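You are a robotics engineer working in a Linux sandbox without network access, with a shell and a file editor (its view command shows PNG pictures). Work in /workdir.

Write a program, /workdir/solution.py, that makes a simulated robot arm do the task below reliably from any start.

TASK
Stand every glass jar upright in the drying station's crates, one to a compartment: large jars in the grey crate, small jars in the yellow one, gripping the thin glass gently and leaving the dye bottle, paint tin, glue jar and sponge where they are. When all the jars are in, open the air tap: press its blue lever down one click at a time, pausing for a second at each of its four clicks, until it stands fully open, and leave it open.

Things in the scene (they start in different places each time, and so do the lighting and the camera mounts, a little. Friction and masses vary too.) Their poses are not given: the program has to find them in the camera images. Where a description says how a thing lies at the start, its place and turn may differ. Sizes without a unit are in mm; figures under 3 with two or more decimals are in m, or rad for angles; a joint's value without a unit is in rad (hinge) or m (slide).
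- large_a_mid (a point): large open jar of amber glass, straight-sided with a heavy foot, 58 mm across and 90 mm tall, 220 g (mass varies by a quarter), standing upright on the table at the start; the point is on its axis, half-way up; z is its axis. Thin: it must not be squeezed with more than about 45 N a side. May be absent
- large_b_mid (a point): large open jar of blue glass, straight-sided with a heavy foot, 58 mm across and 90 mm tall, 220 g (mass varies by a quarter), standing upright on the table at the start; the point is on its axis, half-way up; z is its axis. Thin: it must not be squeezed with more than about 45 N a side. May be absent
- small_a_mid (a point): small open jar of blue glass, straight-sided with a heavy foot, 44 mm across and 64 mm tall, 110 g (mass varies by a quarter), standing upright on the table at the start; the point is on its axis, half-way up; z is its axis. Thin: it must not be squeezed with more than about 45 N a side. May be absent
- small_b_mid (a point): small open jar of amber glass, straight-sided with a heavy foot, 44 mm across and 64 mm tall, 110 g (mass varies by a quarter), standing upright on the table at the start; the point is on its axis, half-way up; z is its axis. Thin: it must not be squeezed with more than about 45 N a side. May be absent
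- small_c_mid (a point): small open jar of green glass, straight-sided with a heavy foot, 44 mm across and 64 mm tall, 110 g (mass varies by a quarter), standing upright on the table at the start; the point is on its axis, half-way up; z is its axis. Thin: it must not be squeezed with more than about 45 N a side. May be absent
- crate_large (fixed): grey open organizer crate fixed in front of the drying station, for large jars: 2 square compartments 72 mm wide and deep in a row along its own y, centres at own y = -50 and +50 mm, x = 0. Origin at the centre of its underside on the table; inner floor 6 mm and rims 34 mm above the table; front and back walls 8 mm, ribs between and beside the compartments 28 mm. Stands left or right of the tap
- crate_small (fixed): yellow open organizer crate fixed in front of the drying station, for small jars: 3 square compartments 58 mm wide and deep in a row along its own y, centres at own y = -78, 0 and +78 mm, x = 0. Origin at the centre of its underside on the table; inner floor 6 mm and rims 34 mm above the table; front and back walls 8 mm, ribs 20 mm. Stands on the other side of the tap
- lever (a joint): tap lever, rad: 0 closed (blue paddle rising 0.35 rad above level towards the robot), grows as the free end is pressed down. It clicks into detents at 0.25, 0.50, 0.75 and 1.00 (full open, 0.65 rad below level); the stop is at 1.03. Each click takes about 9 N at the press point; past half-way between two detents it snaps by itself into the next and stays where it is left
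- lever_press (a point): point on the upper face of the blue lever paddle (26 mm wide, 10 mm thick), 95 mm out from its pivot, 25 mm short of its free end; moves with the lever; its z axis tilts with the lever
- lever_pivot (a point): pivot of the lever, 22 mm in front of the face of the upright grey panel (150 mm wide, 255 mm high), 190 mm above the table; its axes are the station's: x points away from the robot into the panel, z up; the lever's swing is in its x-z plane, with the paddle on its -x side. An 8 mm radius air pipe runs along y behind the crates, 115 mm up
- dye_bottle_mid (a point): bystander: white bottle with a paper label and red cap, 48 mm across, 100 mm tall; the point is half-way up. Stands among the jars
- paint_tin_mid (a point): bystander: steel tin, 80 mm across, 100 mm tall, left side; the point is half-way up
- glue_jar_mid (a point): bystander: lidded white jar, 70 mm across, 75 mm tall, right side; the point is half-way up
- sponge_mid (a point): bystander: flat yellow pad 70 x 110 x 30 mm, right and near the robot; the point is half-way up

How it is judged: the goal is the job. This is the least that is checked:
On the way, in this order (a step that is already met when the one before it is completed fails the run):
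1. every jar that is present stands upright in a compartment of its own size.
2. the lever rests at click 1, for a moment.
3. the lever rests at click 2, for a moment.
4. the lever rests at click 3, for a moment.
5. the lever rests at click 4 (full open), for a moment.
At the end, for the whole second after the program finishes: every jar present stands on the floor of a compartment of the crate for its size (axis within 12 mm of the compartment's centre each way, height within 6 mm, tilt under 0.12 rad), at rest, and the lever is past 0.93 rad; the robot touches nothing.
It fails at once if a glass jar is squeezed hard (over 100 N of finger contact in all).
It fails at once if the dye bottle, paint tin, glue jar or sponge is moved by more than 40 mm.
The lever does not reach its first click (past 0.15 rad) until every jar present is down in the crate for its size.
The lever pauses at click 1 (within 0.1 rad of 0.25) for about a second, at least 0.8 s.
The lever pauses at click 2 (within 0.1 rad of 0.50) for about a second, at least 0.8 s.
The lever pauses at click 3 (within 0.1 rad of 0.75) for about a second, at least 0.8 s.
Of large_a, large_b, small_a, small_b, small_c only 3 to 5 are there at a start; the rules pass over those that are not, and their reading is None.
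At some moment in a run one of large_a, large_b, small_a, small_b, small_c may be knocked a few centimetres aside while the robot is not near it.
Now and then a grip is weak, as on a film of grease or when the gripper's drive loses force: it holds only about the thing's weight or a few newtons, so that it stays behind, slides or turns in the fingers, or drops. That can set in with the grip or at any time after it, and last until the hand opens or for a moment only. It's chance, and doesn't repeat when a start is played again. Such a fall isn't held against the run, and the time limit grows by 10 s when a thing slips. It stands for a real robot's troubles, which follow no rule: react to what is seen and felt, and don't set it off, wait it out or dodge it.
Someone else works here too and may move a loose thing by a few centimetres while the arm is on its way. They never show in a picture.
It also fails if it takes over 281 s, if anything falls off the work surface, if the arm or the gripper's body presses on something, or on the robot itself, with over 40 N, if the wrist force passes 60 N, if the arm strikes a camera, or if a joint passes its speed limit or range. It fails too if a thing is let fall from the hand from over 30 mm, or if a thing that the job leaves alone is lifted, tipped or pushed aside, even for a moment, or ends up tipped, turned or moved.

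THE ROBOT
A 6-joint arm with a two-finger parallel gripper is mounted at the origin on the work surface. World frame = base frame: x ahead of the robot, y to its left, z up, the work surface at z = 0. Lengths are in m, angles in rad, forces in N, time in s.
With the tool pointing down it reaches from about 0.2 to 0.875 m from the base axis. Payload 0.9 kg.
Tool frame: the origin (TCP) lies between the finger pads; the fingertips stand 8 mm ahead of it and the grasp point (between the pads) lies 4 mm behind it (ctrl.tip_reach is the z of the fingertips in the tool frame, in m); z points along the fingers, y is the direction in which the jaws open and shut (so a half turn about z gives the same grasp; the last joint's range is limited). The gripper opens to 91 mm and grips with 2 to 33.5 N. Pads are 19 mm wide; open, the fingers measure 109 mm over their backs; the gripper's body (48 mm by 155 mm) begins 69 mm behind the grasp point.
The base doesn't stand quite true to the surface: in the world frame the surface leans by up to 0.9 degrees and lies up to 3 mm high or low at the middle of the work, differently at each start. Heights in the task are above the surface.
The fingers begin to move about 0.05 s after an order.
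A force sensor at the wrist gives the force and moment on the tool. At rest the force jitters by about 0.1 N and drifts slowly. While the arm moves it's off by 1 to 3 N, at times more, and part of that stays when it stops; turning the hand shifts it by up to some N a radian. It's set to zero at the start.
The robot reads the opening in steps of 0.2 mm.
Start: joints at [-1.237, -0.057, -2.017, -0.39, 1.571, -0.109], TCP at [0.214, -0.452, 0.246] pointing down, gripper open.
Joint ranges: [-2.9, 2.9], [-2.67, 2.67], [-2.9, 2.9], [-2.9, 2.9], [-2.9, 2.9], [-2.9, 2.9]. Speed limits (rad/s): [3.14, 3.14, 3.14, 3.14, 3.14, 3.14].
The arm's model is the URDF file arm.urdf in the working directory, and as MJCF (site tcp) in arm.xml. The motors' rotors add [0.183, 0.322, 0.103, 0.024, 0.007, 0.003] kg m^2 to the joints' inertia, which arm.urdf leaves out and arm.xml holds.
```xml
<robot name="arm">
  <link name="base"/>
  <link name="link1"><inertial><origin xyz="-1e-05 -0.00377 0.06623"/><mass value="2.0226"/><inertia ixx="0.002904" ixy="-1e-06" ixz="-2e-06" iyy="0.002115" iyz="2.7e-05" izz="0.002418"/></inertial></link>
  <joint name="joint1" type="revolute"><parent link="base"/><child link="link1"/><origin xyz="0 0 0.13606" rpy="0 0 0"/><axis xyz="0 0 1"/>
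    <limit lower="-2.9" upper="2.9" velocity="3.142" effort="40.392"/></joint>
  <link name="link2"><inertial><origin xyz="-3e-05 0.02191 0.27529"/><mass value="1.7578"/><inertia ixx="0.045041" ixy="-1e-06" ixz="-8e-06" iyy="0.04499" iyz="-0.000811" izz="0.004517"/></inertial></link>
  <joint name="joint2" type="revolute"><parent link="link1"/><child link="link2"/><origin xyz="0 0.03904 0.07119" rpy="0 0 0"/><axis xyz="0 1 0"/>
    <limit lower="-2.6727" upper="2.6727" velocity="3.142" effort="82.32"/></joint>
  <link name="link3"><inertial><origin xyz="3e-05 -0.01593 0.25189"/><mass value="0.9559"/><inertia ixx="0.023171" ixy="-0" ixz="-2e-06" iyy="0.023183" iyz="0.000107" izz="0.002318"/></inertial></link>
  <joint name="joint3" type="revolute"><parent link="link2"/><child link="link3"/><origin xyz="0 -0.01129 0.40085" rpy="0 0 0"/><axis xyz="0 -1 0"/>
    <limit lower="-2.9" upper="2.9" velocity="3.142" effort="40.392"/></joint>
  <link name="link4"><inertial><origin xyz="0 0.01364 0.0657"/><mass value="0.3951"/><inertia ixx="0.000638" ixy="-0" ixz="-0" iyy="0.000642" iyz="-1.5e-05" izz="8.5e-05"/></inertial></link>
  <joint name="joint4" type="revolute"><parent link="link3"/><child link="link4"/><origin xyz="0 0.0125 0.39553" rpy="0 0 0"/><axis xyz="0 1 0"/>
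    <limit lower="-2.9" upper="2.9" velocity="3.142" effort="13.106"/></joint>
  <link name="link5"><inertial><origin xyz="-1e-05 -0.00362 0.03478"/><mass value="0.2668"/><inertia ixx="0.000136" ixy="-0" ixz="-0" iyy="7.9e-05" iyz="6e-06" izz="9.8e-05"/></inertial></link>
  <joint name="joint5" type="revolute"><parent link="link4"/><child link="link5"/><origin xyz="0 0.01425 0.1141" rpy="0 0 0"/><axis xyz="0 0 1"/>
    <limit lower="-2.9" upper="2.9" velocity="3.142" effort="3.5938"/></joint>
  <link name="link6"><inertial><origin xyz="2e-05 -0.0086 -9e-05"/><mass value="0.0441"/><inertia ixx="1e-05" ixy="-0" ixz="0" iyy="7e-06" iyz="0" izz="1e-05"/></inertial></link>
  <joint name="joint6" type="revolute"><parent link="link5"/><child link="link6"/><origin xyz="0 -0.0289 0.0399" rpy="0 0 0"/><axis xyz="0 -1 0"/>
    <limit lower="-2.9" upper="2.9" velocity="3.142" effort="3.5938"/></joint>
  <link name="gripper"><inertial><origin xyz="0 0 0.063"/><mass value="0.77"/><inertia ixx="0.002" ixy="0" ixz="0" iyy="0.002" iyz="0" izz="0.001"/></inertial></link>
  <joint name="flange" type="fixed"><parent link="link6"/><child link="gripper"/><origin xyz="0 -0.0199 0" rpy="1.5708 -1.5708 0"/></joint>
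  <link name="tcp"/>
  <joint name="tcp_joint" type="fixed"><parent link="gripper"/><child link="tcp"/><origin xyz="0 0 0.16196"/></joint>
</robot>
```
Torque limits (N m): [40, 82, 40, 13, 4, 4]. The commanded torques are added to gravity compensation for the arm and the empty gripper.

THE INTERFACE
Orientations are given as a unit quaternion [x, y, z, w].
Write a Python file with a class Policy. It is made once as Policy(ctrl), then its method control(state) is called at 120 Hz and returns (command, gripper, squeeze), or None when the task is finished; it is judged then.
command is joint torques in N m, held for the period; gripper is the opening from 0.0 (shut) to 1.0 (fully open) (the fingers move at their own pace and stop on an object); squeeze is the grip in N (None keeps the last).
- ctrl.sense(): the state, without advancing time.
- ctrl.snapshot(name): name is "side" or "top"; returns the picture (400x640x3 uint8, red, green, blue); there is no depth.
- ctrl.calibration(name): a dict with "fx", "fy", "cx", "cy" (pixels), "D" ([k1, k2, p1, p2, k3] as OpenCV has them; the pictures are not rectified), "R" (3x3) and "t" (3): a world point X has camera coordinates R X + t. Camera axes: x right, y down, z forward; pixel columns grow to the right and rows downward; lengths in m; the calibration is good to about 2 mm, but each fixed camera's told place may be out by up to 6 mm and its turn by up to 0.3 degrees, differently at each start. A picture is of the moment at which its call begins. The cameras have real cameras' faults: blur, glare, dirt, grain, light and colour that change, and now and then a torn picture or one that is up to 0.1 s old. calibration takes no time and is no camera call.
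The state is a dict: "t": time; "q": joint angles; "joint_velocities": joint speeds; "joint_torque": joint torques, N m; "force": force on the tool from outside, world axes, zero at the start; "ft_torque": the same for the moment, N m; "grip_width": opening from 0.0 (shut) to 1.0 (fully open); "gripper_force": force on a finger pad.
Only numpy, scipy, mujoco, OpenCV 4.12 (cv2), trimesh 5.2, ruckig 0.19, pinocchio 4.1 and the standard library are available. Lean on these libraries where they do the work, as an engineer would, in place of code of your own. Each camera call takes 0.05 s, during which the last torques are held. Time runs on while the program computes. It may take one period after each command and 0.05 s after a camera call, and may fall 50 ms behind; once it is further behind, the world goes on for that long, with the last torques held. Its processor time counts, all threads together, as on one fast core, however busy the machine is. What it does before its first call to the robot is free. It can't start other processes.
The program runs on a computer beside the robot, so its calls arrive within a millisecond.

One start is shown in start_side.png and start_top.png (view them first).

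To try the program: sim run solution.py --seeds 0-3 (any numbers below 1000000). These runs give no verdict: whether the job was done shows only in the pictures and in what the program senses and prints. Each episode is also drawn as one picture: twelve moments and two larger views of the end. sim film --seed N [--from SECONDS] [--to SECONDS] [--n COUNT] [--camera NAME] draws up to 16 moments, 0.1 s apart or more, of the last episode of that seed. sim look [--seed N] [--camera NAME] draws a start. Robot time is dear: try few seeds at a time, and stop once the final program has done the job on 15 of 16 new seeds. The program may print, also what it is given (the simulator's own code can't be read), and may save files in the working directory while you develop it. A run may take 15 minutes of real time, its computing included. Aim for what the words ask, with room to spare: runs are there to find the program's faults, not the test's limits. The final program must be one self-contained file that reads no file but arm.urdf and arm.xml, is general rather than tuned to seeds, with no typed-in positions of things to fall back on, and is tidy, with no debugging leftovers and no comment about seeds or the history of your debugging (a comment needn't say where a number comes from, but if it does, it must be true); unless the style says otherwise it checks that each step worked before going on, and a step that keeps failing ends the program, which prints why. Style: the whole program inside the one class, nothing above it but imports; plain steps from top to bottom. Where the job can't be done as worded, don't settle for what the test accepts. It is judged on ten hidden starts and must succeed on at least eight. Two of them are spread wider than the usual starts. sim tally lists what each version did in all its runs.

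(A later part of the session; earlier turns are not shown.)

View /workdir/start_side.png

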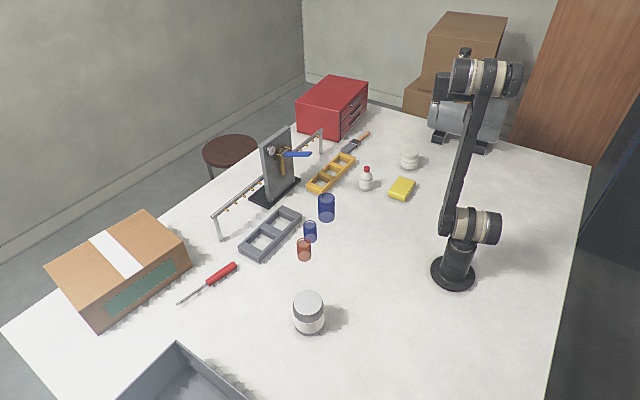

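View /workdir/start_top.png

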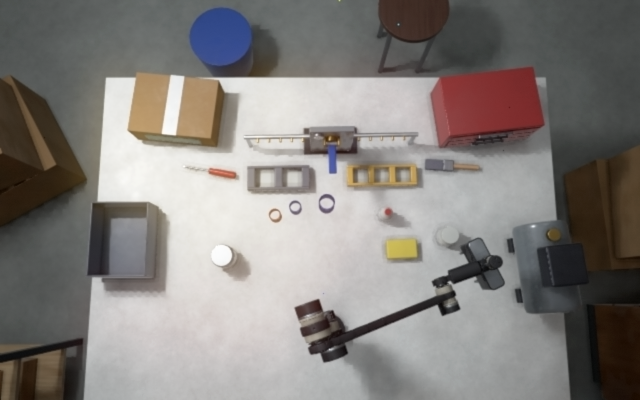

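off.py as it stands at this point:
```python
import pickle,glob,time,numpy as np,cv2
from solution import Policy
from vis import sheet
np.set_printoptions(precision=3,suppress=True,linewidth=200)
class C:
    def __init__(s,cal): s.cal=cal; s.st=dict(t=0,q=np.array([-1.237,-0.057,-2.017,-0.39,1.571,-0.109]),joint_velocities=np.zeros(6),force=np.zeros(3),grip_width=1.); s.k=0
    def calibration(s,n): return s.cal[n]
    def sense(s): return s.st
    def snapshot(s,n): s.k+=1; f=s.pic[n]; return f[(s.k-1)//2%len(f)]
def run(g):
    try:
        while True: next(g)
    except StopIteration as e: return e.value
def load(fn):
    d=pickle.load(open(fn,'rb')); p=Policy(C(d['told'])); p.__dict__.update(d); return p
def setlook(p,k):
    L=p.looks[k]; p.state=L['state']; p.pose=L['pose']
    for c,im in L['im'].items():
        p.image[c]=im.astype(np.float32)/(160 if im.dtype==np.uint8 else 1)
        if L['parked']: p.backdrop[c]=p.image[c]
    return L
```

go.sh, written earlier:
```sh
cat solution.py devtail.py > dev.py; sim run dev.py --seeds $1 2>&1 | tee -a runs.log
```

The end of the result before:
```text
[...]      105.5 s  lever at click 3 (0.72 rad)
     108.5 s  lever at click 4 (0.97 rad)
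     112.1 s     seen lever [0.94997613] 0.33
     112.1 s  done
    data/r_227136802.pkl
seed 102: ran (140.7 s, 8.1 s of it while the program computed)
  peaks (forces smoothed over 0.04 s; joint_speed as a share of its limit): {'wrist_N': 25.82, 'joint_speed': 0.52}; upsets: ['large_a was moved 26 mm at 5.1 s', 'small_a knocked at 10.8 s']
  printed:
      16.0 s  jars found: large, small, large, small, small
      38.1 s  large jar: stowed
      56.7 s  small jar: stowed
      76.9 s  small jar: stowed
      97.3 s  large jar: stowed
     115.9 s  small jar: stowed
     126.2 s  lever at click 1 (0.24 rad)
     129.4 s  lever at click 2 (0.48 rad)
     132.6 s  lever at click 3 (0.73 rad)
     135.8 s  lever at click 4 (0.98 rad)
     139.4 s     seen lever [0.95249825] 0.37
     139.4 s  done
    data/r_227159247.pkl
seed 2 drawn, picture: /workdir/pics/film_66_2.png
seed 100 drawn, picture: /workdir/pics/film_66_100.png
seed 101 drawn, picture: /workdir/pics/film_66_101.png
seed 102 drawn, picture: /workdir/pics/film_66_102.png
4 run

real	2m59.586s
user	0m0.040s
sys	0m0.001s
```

```bash
cd /workdir; time sim run solution.py --seeds 200-215 > final.log; grep -v "drawn\|stowed$\|click [123]" final.log | sed 's/(forces smoothed.*limit)//'
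python - <<'E'
import cv2,glob,numpy as np
T=[]
for s in range(200,216):
    im=cv2.imread(glob.glob('pics/film_*_%d.png'%s)[-1])
    a=im[760:1010,110:500]; b=im[790:1090,720:1080]
    t=np.hstack([cv2.resize(a,(624,400),interpolation=cv2.INTER_CUBIC),cv2.resize(b,(480,400),interpolation=cv2.INTER_CUBIC)]); cv2.putText(t,str(s),(5,25),0,.9,(0,0,255),2); T.append(t)
for k in (0,1): cv2.imwrite('end%d.png'%k,np.vstack([np.hstack(T[8*k+i:8*k+i+2]) for i in range(0,8,2)]))
E
```

View /workdir/end0.png

View /workdir/end1.png

```text
seed 200: ran (94.16 s, 6.77 s of it while the program computed)
  peaks : {'wrist_N': 25.7, 'joint_speed': 0.52}
  printed:
      16.0 s  jars found: small, large, large
      91.2 s  lever at click 4 (0.96 rad)
      92.9 s  done
seed 201: ran (96.21 s, 6.66 s of it while the program computed)
  peaks : {'wrist_N': 24.23, 'joint_speed': 0.52}; upsets: ['small_a knocked at 12.0 s']
  printed:
      16.0 s  jars found: small, large, small
      93.2 s  lever at click 4 (0.98 rad)
      94.9 s  done
seed 202: ran (98.79 s, 5.72 s of it while the program computed)
  peaks : {'wrist_N': 25.66, 'joint_speed': 0.52}; upsets: ['large_b knocked at 33.7 s']
  printed:
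      16.0 s  jars found: small, large, small
      95.8 s  lever at click 4 (0.98 rad)
      97.5 s  done
seed 203: ran (93.9 s, 6.67 s of it while the program computed)
  peaks : {'wrist_N': 25.38, 'joint_speed': 0.52}; upsets: ['large_b was moved 23 mm at 3.2 s', 'small_c knocked at 14.7 s']
  printed:
      16.0 s  jars found: small, small, large
      90.9 s  lever at click 4 (0.97 rad)
      92.6 s  done
seed 204: ran (110.69 s, 7.52 s of it while the program computed)
  peaks : {'wrist_N': 24.75, 'joint_speed': 0.52}; upsets: ['large_b knocked at 23.8 s']
  printed:
      16.0 s  jars found: small, small, large
      30.8 s  small jar: it slipped out while being lifted
     107.7 s  lever at click 4 (0.96 rad)
     109.4 s  done
seed 205: ran (102.14 s, 7.46 s of it while the program computed)
  peaks : {'wrist_N': 24.59, 'joint_speed': 0.52}; upsets: ['large_a was moved 21 mm at 3.3 s', 'large_a knocked at 13.6 s']
  printed:
      16.0 s  jars found: small, small, large
      99.2 s  lever at click 4 (0.96 rad)
     100.8 s  done
seed 206: ran (150.95 s, 8.67 s of it while the program computed)
  peaks : {'wrist_N': 25.52, 'joint_speed': 0.52}; upsets: ['large_a was moved 22 mm at 22.2 s', 'small_a knocked at 67.2 s']
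  printed:
      16.0 s  jars found: small, small, small, large, large
      29.9 s  small jar: something has been moved
     148.0 s  lever at click 4 (0.98 rad)
     149.7 s  done
seed 207: ran (95.05 s, 6.58 s of it while the program computed)
  peaks : {'wrist_N': 25.97, 'joint_speed': 0.52}; upsets: ['large_a was moved 16 mm at 3.1 s', 'large_b knocked at 52.4 s']
  printed:
      16.0 s  jars found: large, small, large
      92.1 s  lever at click 4 (0.98 rad)
      93.8 s  done
seed 208: ran (98.23 s, 6.0 s of it while the program computed)
  peaks : {'wrist_N': 25.72, 'joint_speed': 0.53}; upsets: ['large_a knocked at 31.3 s']
  printed:
      15.9 s  jars found: large, small, large
      95.3 s  lever at click 4 (0.98 rad)
      96.9 s  done
seed 209: ran (131.88 s, 7.47 s of it while the program computed)
  peaks : {'wrist_N': 25.53, 'joint_speed': 0.52}
  printed:
      15.9 s  jars found: small, large, small, small, large
     128.9 s  lever at click 4 (0.98 rad)
     130.6 s  done
seed 210: ran (102.65 s, 6.28 s of it while the program computed)
  peaks : {'wrist_N': 25.56, 'joint_speed': 0.51}; upsets: ['large_b was moved 23 mm at 8.3 s', 'small_a knocked at 42.3 s']
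  printed:
      15.9 s  jars found: large, small, small
      99.7 s  lever at click 4 (0.97 rad)
     101.3 s  done
seed 211: ran (127.15 s, 7.67 s of it while the program computed)
  peaks : {'wrist_N': 25.45, 'joint_speed': 0.52}; upsets: ['large_a was moved 22 mm at 6.4 s', 'small_c knocked at 28.1 s']
  printed:
      16.0 s  jars found: large, small, small, small
      86.5 s  small jar: it slipped out while being lifted
     124.2 s  lever at click 4 (0.99 rad)
     125.8 s  done
seed 212: ran (120.94 s, 7.01 s of it while the program computed)
  peaks : {'wrist_N': 24.98, 'joint_speed': 0.52}
  printed:
      16.0 s  jars found: large, small, small, large
     118.0 s  lever at click 4 (0.96 rad)
     119.6 s  done
seed 213: ran (133.1 s, 8.57 s of it while the program computed)
  peaks : {'wrist_N': 25.58, 'joint_speed': 0.52}
  printed:
      16.0 s  jars found: large, small, small, small, large
     130.1 s  lever at click 4 (0.98 rad)
     131.8 s  done
seed 214: ran (102.72 s, 7.72 s of it while the program computed)
  peaks : {'wrist_N': 24.42, 'joint_speed': 0.52}; upsets: ['large_a was moved 24 mm at 2.6 s', 'small_b knocked at 21.9 s']
  printed:
      16.0 s  jars found: small, large, small
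      28.8 s  small jar: something has been moved
      99.8 s  lever at click 4 (0.97 rad)
     101.4 s  done
seed 215: ran (136.42 s, 8.07 s of it while the program computed)
  peaks : {'wrist_N': 25.98, 'joint_speed': 0.52}; upsets: ['large_a was moved 25 mm at 2.6 s', 'large_a knocked at 55.4 s']
  printed:
      16.0 s  jars found: large, small, large, small, small
     133.5 s  lever at click 4 (0.98 rad)
     135.1 s  done
16 run

real	10m40.379s
user	0m0.026s
sys	0m0.003s
```

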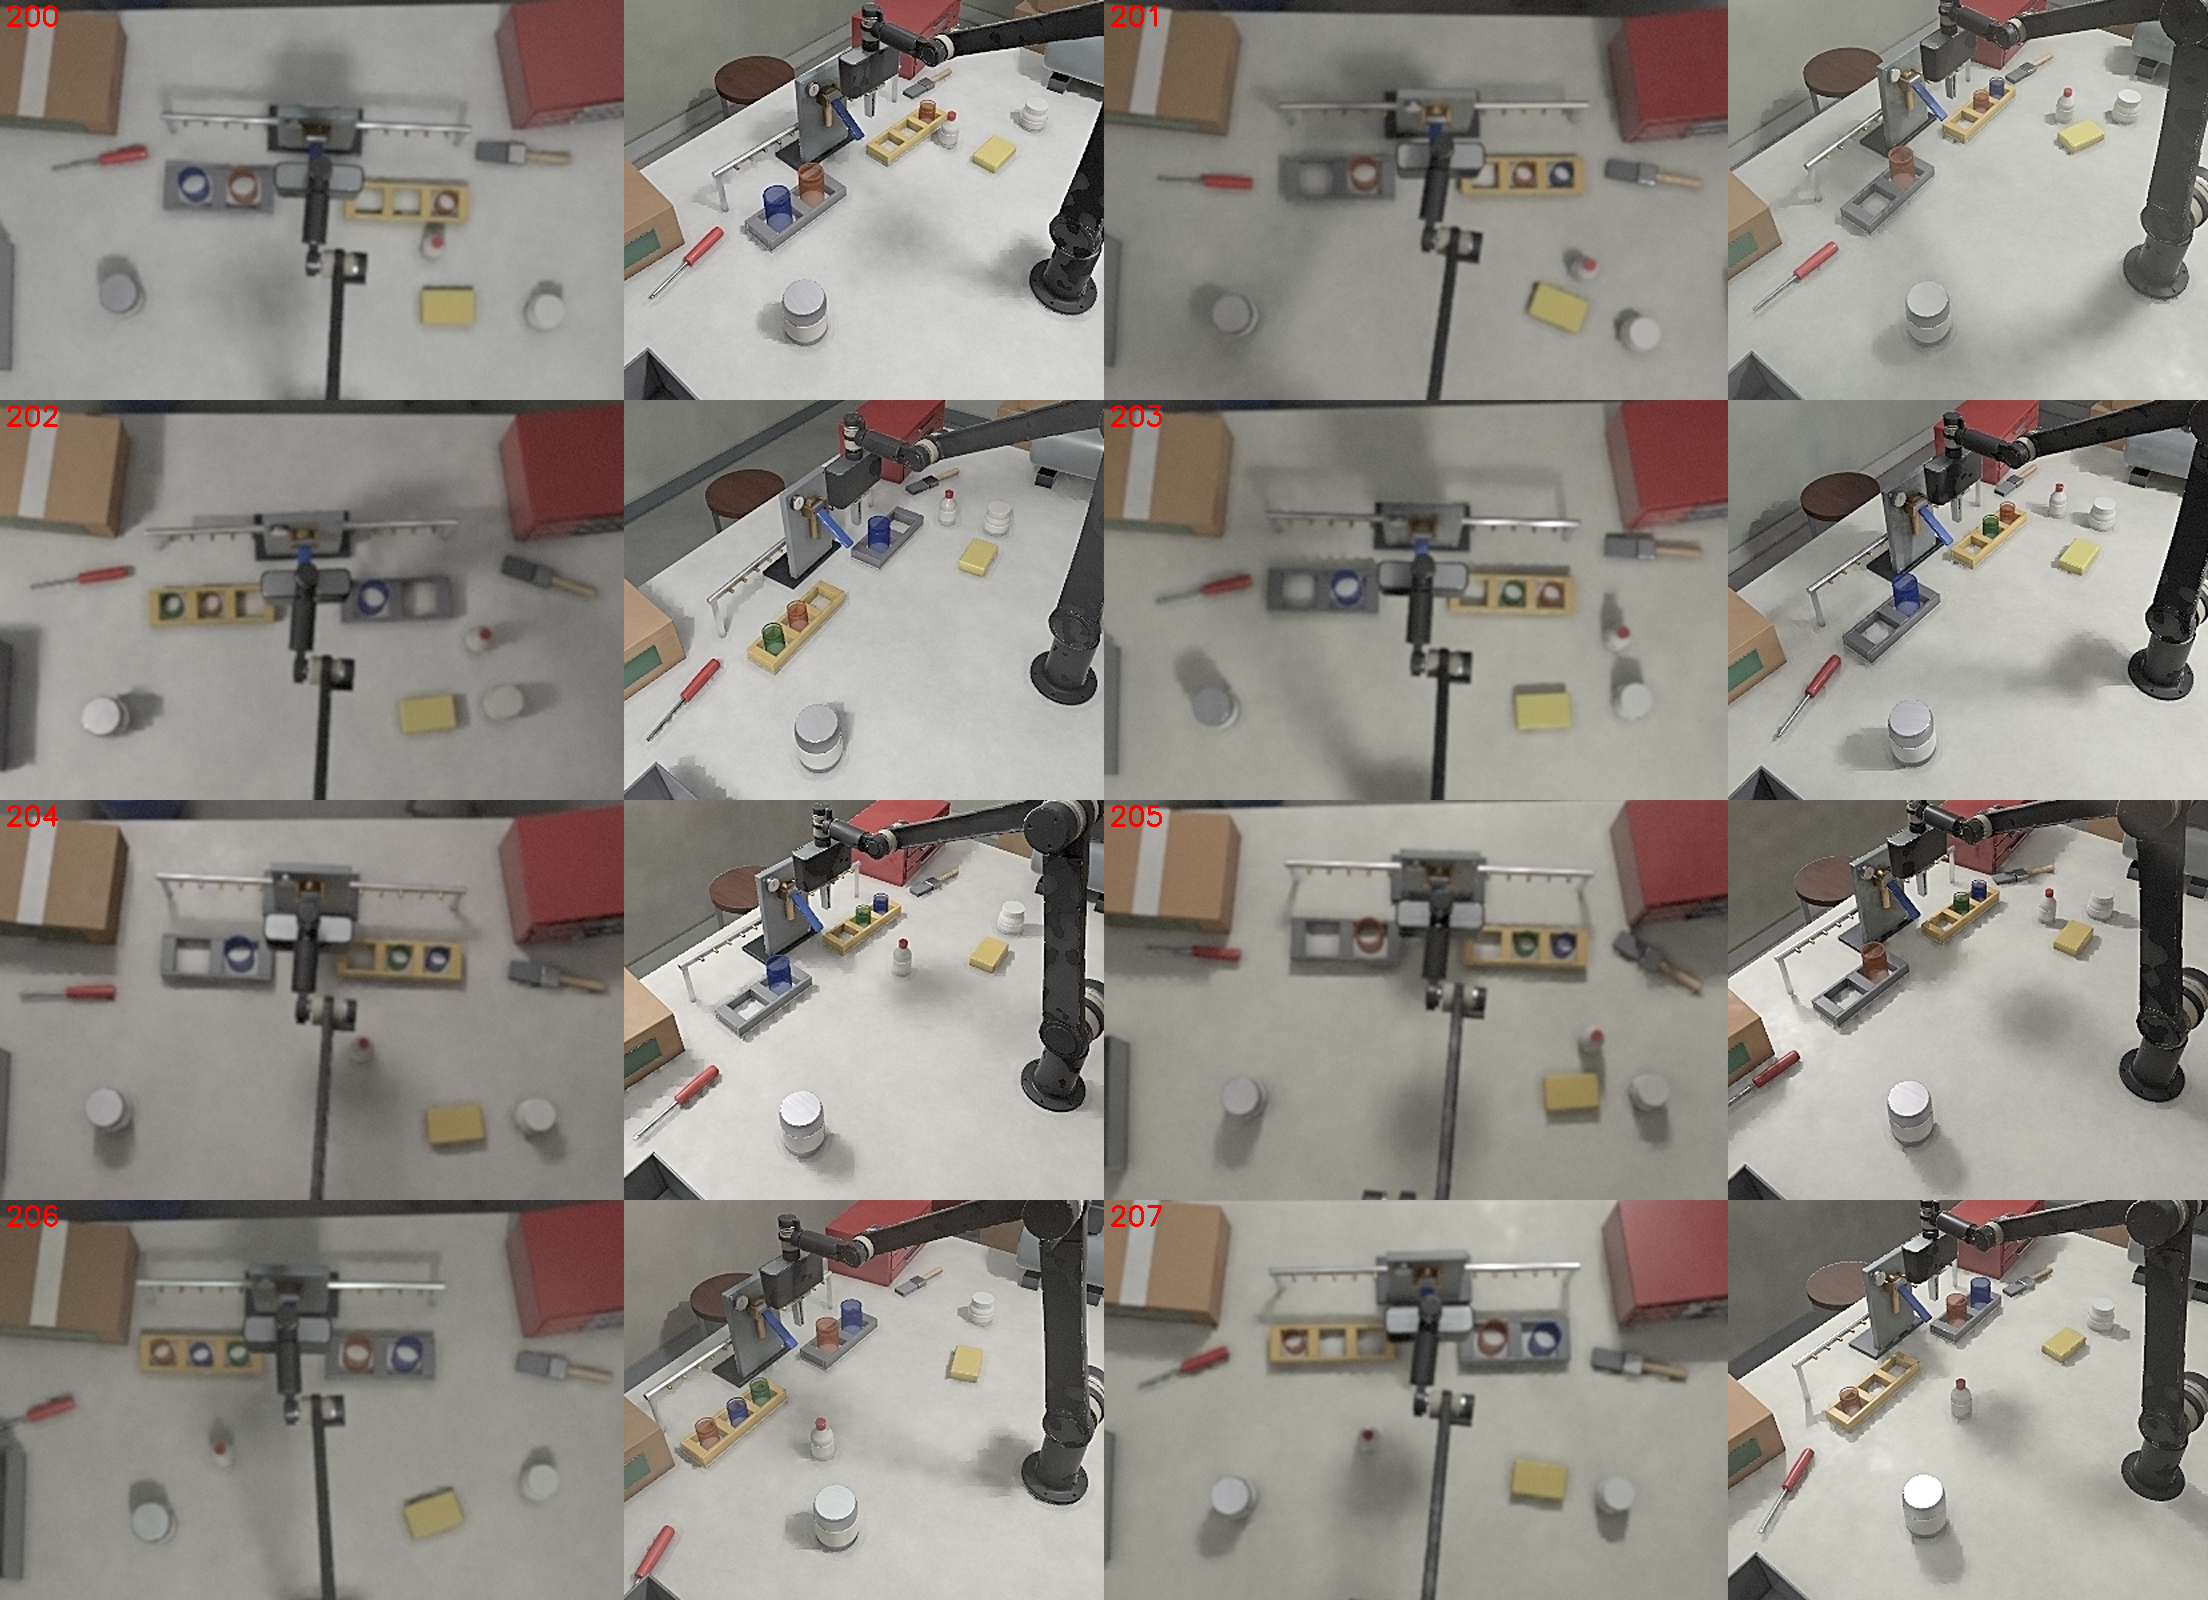

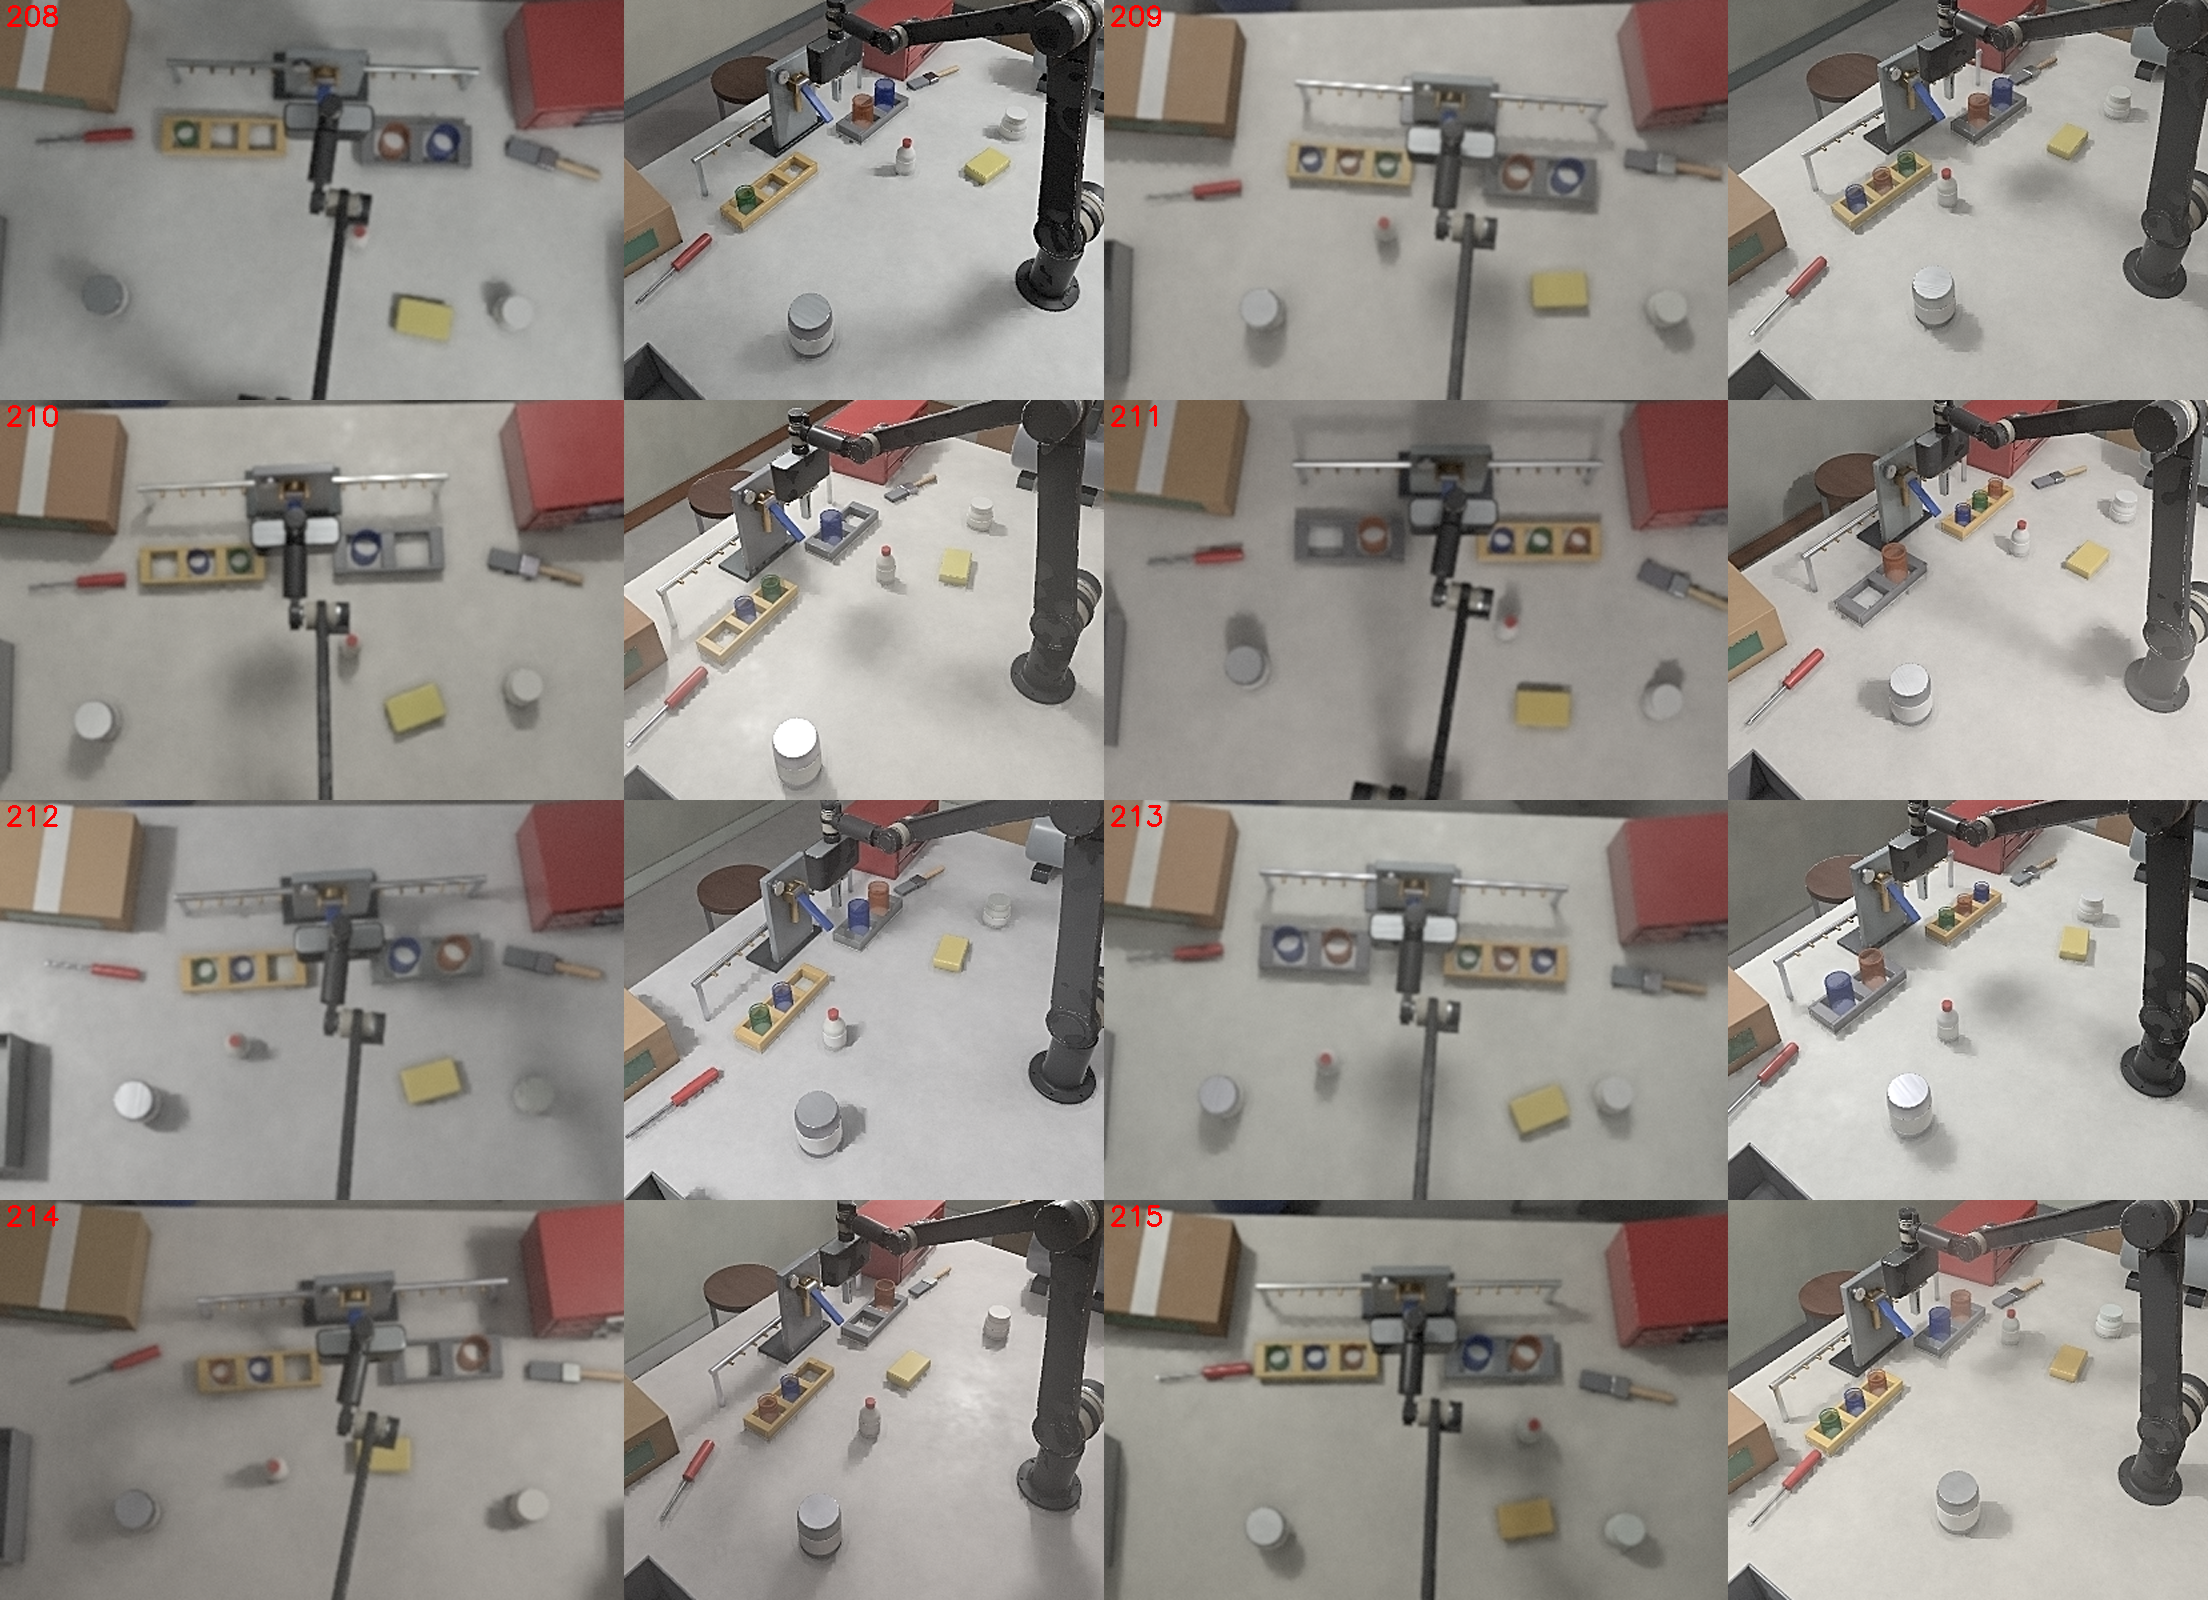

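```bash
cd /workdir; export OMP_NUM_THREADS=1 OPENBLAS_NUM_THREADS=1; python - <<'E'
from off import *
for fn in sorted(glob.glob('data/r_227*')):
    p=load(fn); L=p.log; t=L[:,0]; F=np.linalg.norm(L[:,12:15],axis=1); on=(F>5)&(L[:,15]<.02)
    e=np.flatnonzero(np.diff(on.astype(int))); g=np.diff(t[e])[1::2]
    P=[k for k,l in enumerate(p.looks) if l['parked']]; B=[]
    for k in(P[1],P[-1]):
        setlook(p,k); p.jars=p.find_loose_jars(); p.find_bystanders(); B.append([b[0][:2,3] for b in p.bystanders+[p.sponge]])
    setlook(p,-1); blue={c:((im[..., 2] - im[..., :2].max(2)) / (im.sum(2) + 0.5)).clip(0)[...,None] for c,im in p.image.items()}
    sol=lambda a:(p.lever_frame(p.station,a)@p.frame(-.0685,0),.0515,.013,0,-.005,.005)
    print('pauses',g[g>.3],'drift mm',np.linalg.norm(np.diff(B,axis=0)[0],axis=1)*1000,'lever top',p.fit(['top'],lambda x,m:[m(p.corners(sol(x[0])))],np.arange(.7,1.15,.05)[:,None],sol(.95),pad=8,steps=.03,images=blue)[0],'max pad while gripping',L[L[:,15]>.3,16].max().round(1))
E
grep -n -i "seed\|debug\|note\b\|pickle\|todo" solution.py; grep -n "^[a-zA-Z]" solution.py; wc -l solution.py; sim tally | tail -12
mkdir -p dev; mv *.py *.txt *.log go.sh m?.png z*.png p.png g_*.png end?.png data dev/ 2>/dev/null; mv dev/solution.py .; rm -rf __pycache__; ls
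```

```text
pauses [2.067 1.85  1.883 0.483] drift mm [0.    0.    0.    0.546] lever top [1.041] max pad while gripping 14.1
pauses [4.758 2.    1.792 0.392 1.283 0.317] drift mm [0.    0.    0.    1.164] lever top [1.002] max pad while gripping 14.1
pauses [2.033 1.8   1.833 0.392] drift mm [3.    3.    0.    0.368] lever top [0.997] max pad while gripping 14.1
pauses [2.033 1.858 1.817] drift mm [0.    0.    0.    0.544] lever top [1.022] max pad while gripping 14.1
1:from collections import Counter
2:from types import SimpleNamespace
4:import cv2
5:import mujoco
6:import numpy as np
7:import ruckig
8:from scipy.interpolate import make_interp_spline
9:from scipy.ndimage import gaussian_filter1d
10:from scipy.optimize import least_squares
11:from scipy.sparse import coo_matrix
12:from scipy.sparse.csgraph import dijkstra
13:from scipy.special import expit
16:class Policy:
1053 solution.py
version 1, grab.py: 1 runs, on seeds 0; peak wrist force 0 N, highest fall 0 mm, largest shift of a thing to be left alone 0 mm
version 2, grab.py: 23 runs, on seeds 1-23; peak wrist force 0 N, highest fall 0 mm, largest shift of a thing to be left alone 0 mm
version 3, exp1.py: 1 runs, on seeds 2; peak wrist force 0 N, highest fall 0 mm, largest shift of a thing to be left alone 0 mm
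version 4, exp1.py: 1 runs, on seeds 2; peak wrist force 1 N, highest fall 0 mm, largest shift of a thing to be left alone 0 mm
version 5, exp2.py: 16 runs, on seeds 2,24-38; peak wrist force 2 N, highest fall 0 mm, largest shift of a thing to be left alone 0 mm
version 6, dev.py: 4 runs, on seeds 0,2,5,26; peak wrist force 32 N, highest fall 0 mm, largest shift of a thing to be left alone 1 mm
version 7, dev.py: 12 runs, on seeds 0,40-50; peak wrist force 31 N, highest fall 7 mm, largest shift of a thing to be left alone 1 mm
version 8, drop.py: 4 runs, on seeds 51-54; peak wrist force 32 N, highest fall 38 mm, largest shift of a thing to be left alone 0 mm
version 9, dev.py: 4 runs, on seeds 2,100-102; peak wrist force 26 N, highest fall 22 mm, largest shift of a thing to be left alone 0 mm
version 10, solution.py as it stands: 16 runs, on seeds 200-215; peak wrist force 26 N, highest fall 0 mm, largest shift of a thing to be left alone 7 mm
arm.urdf
arm.xml
dev
pics
solution.py
start_side.png
start_top.png
```

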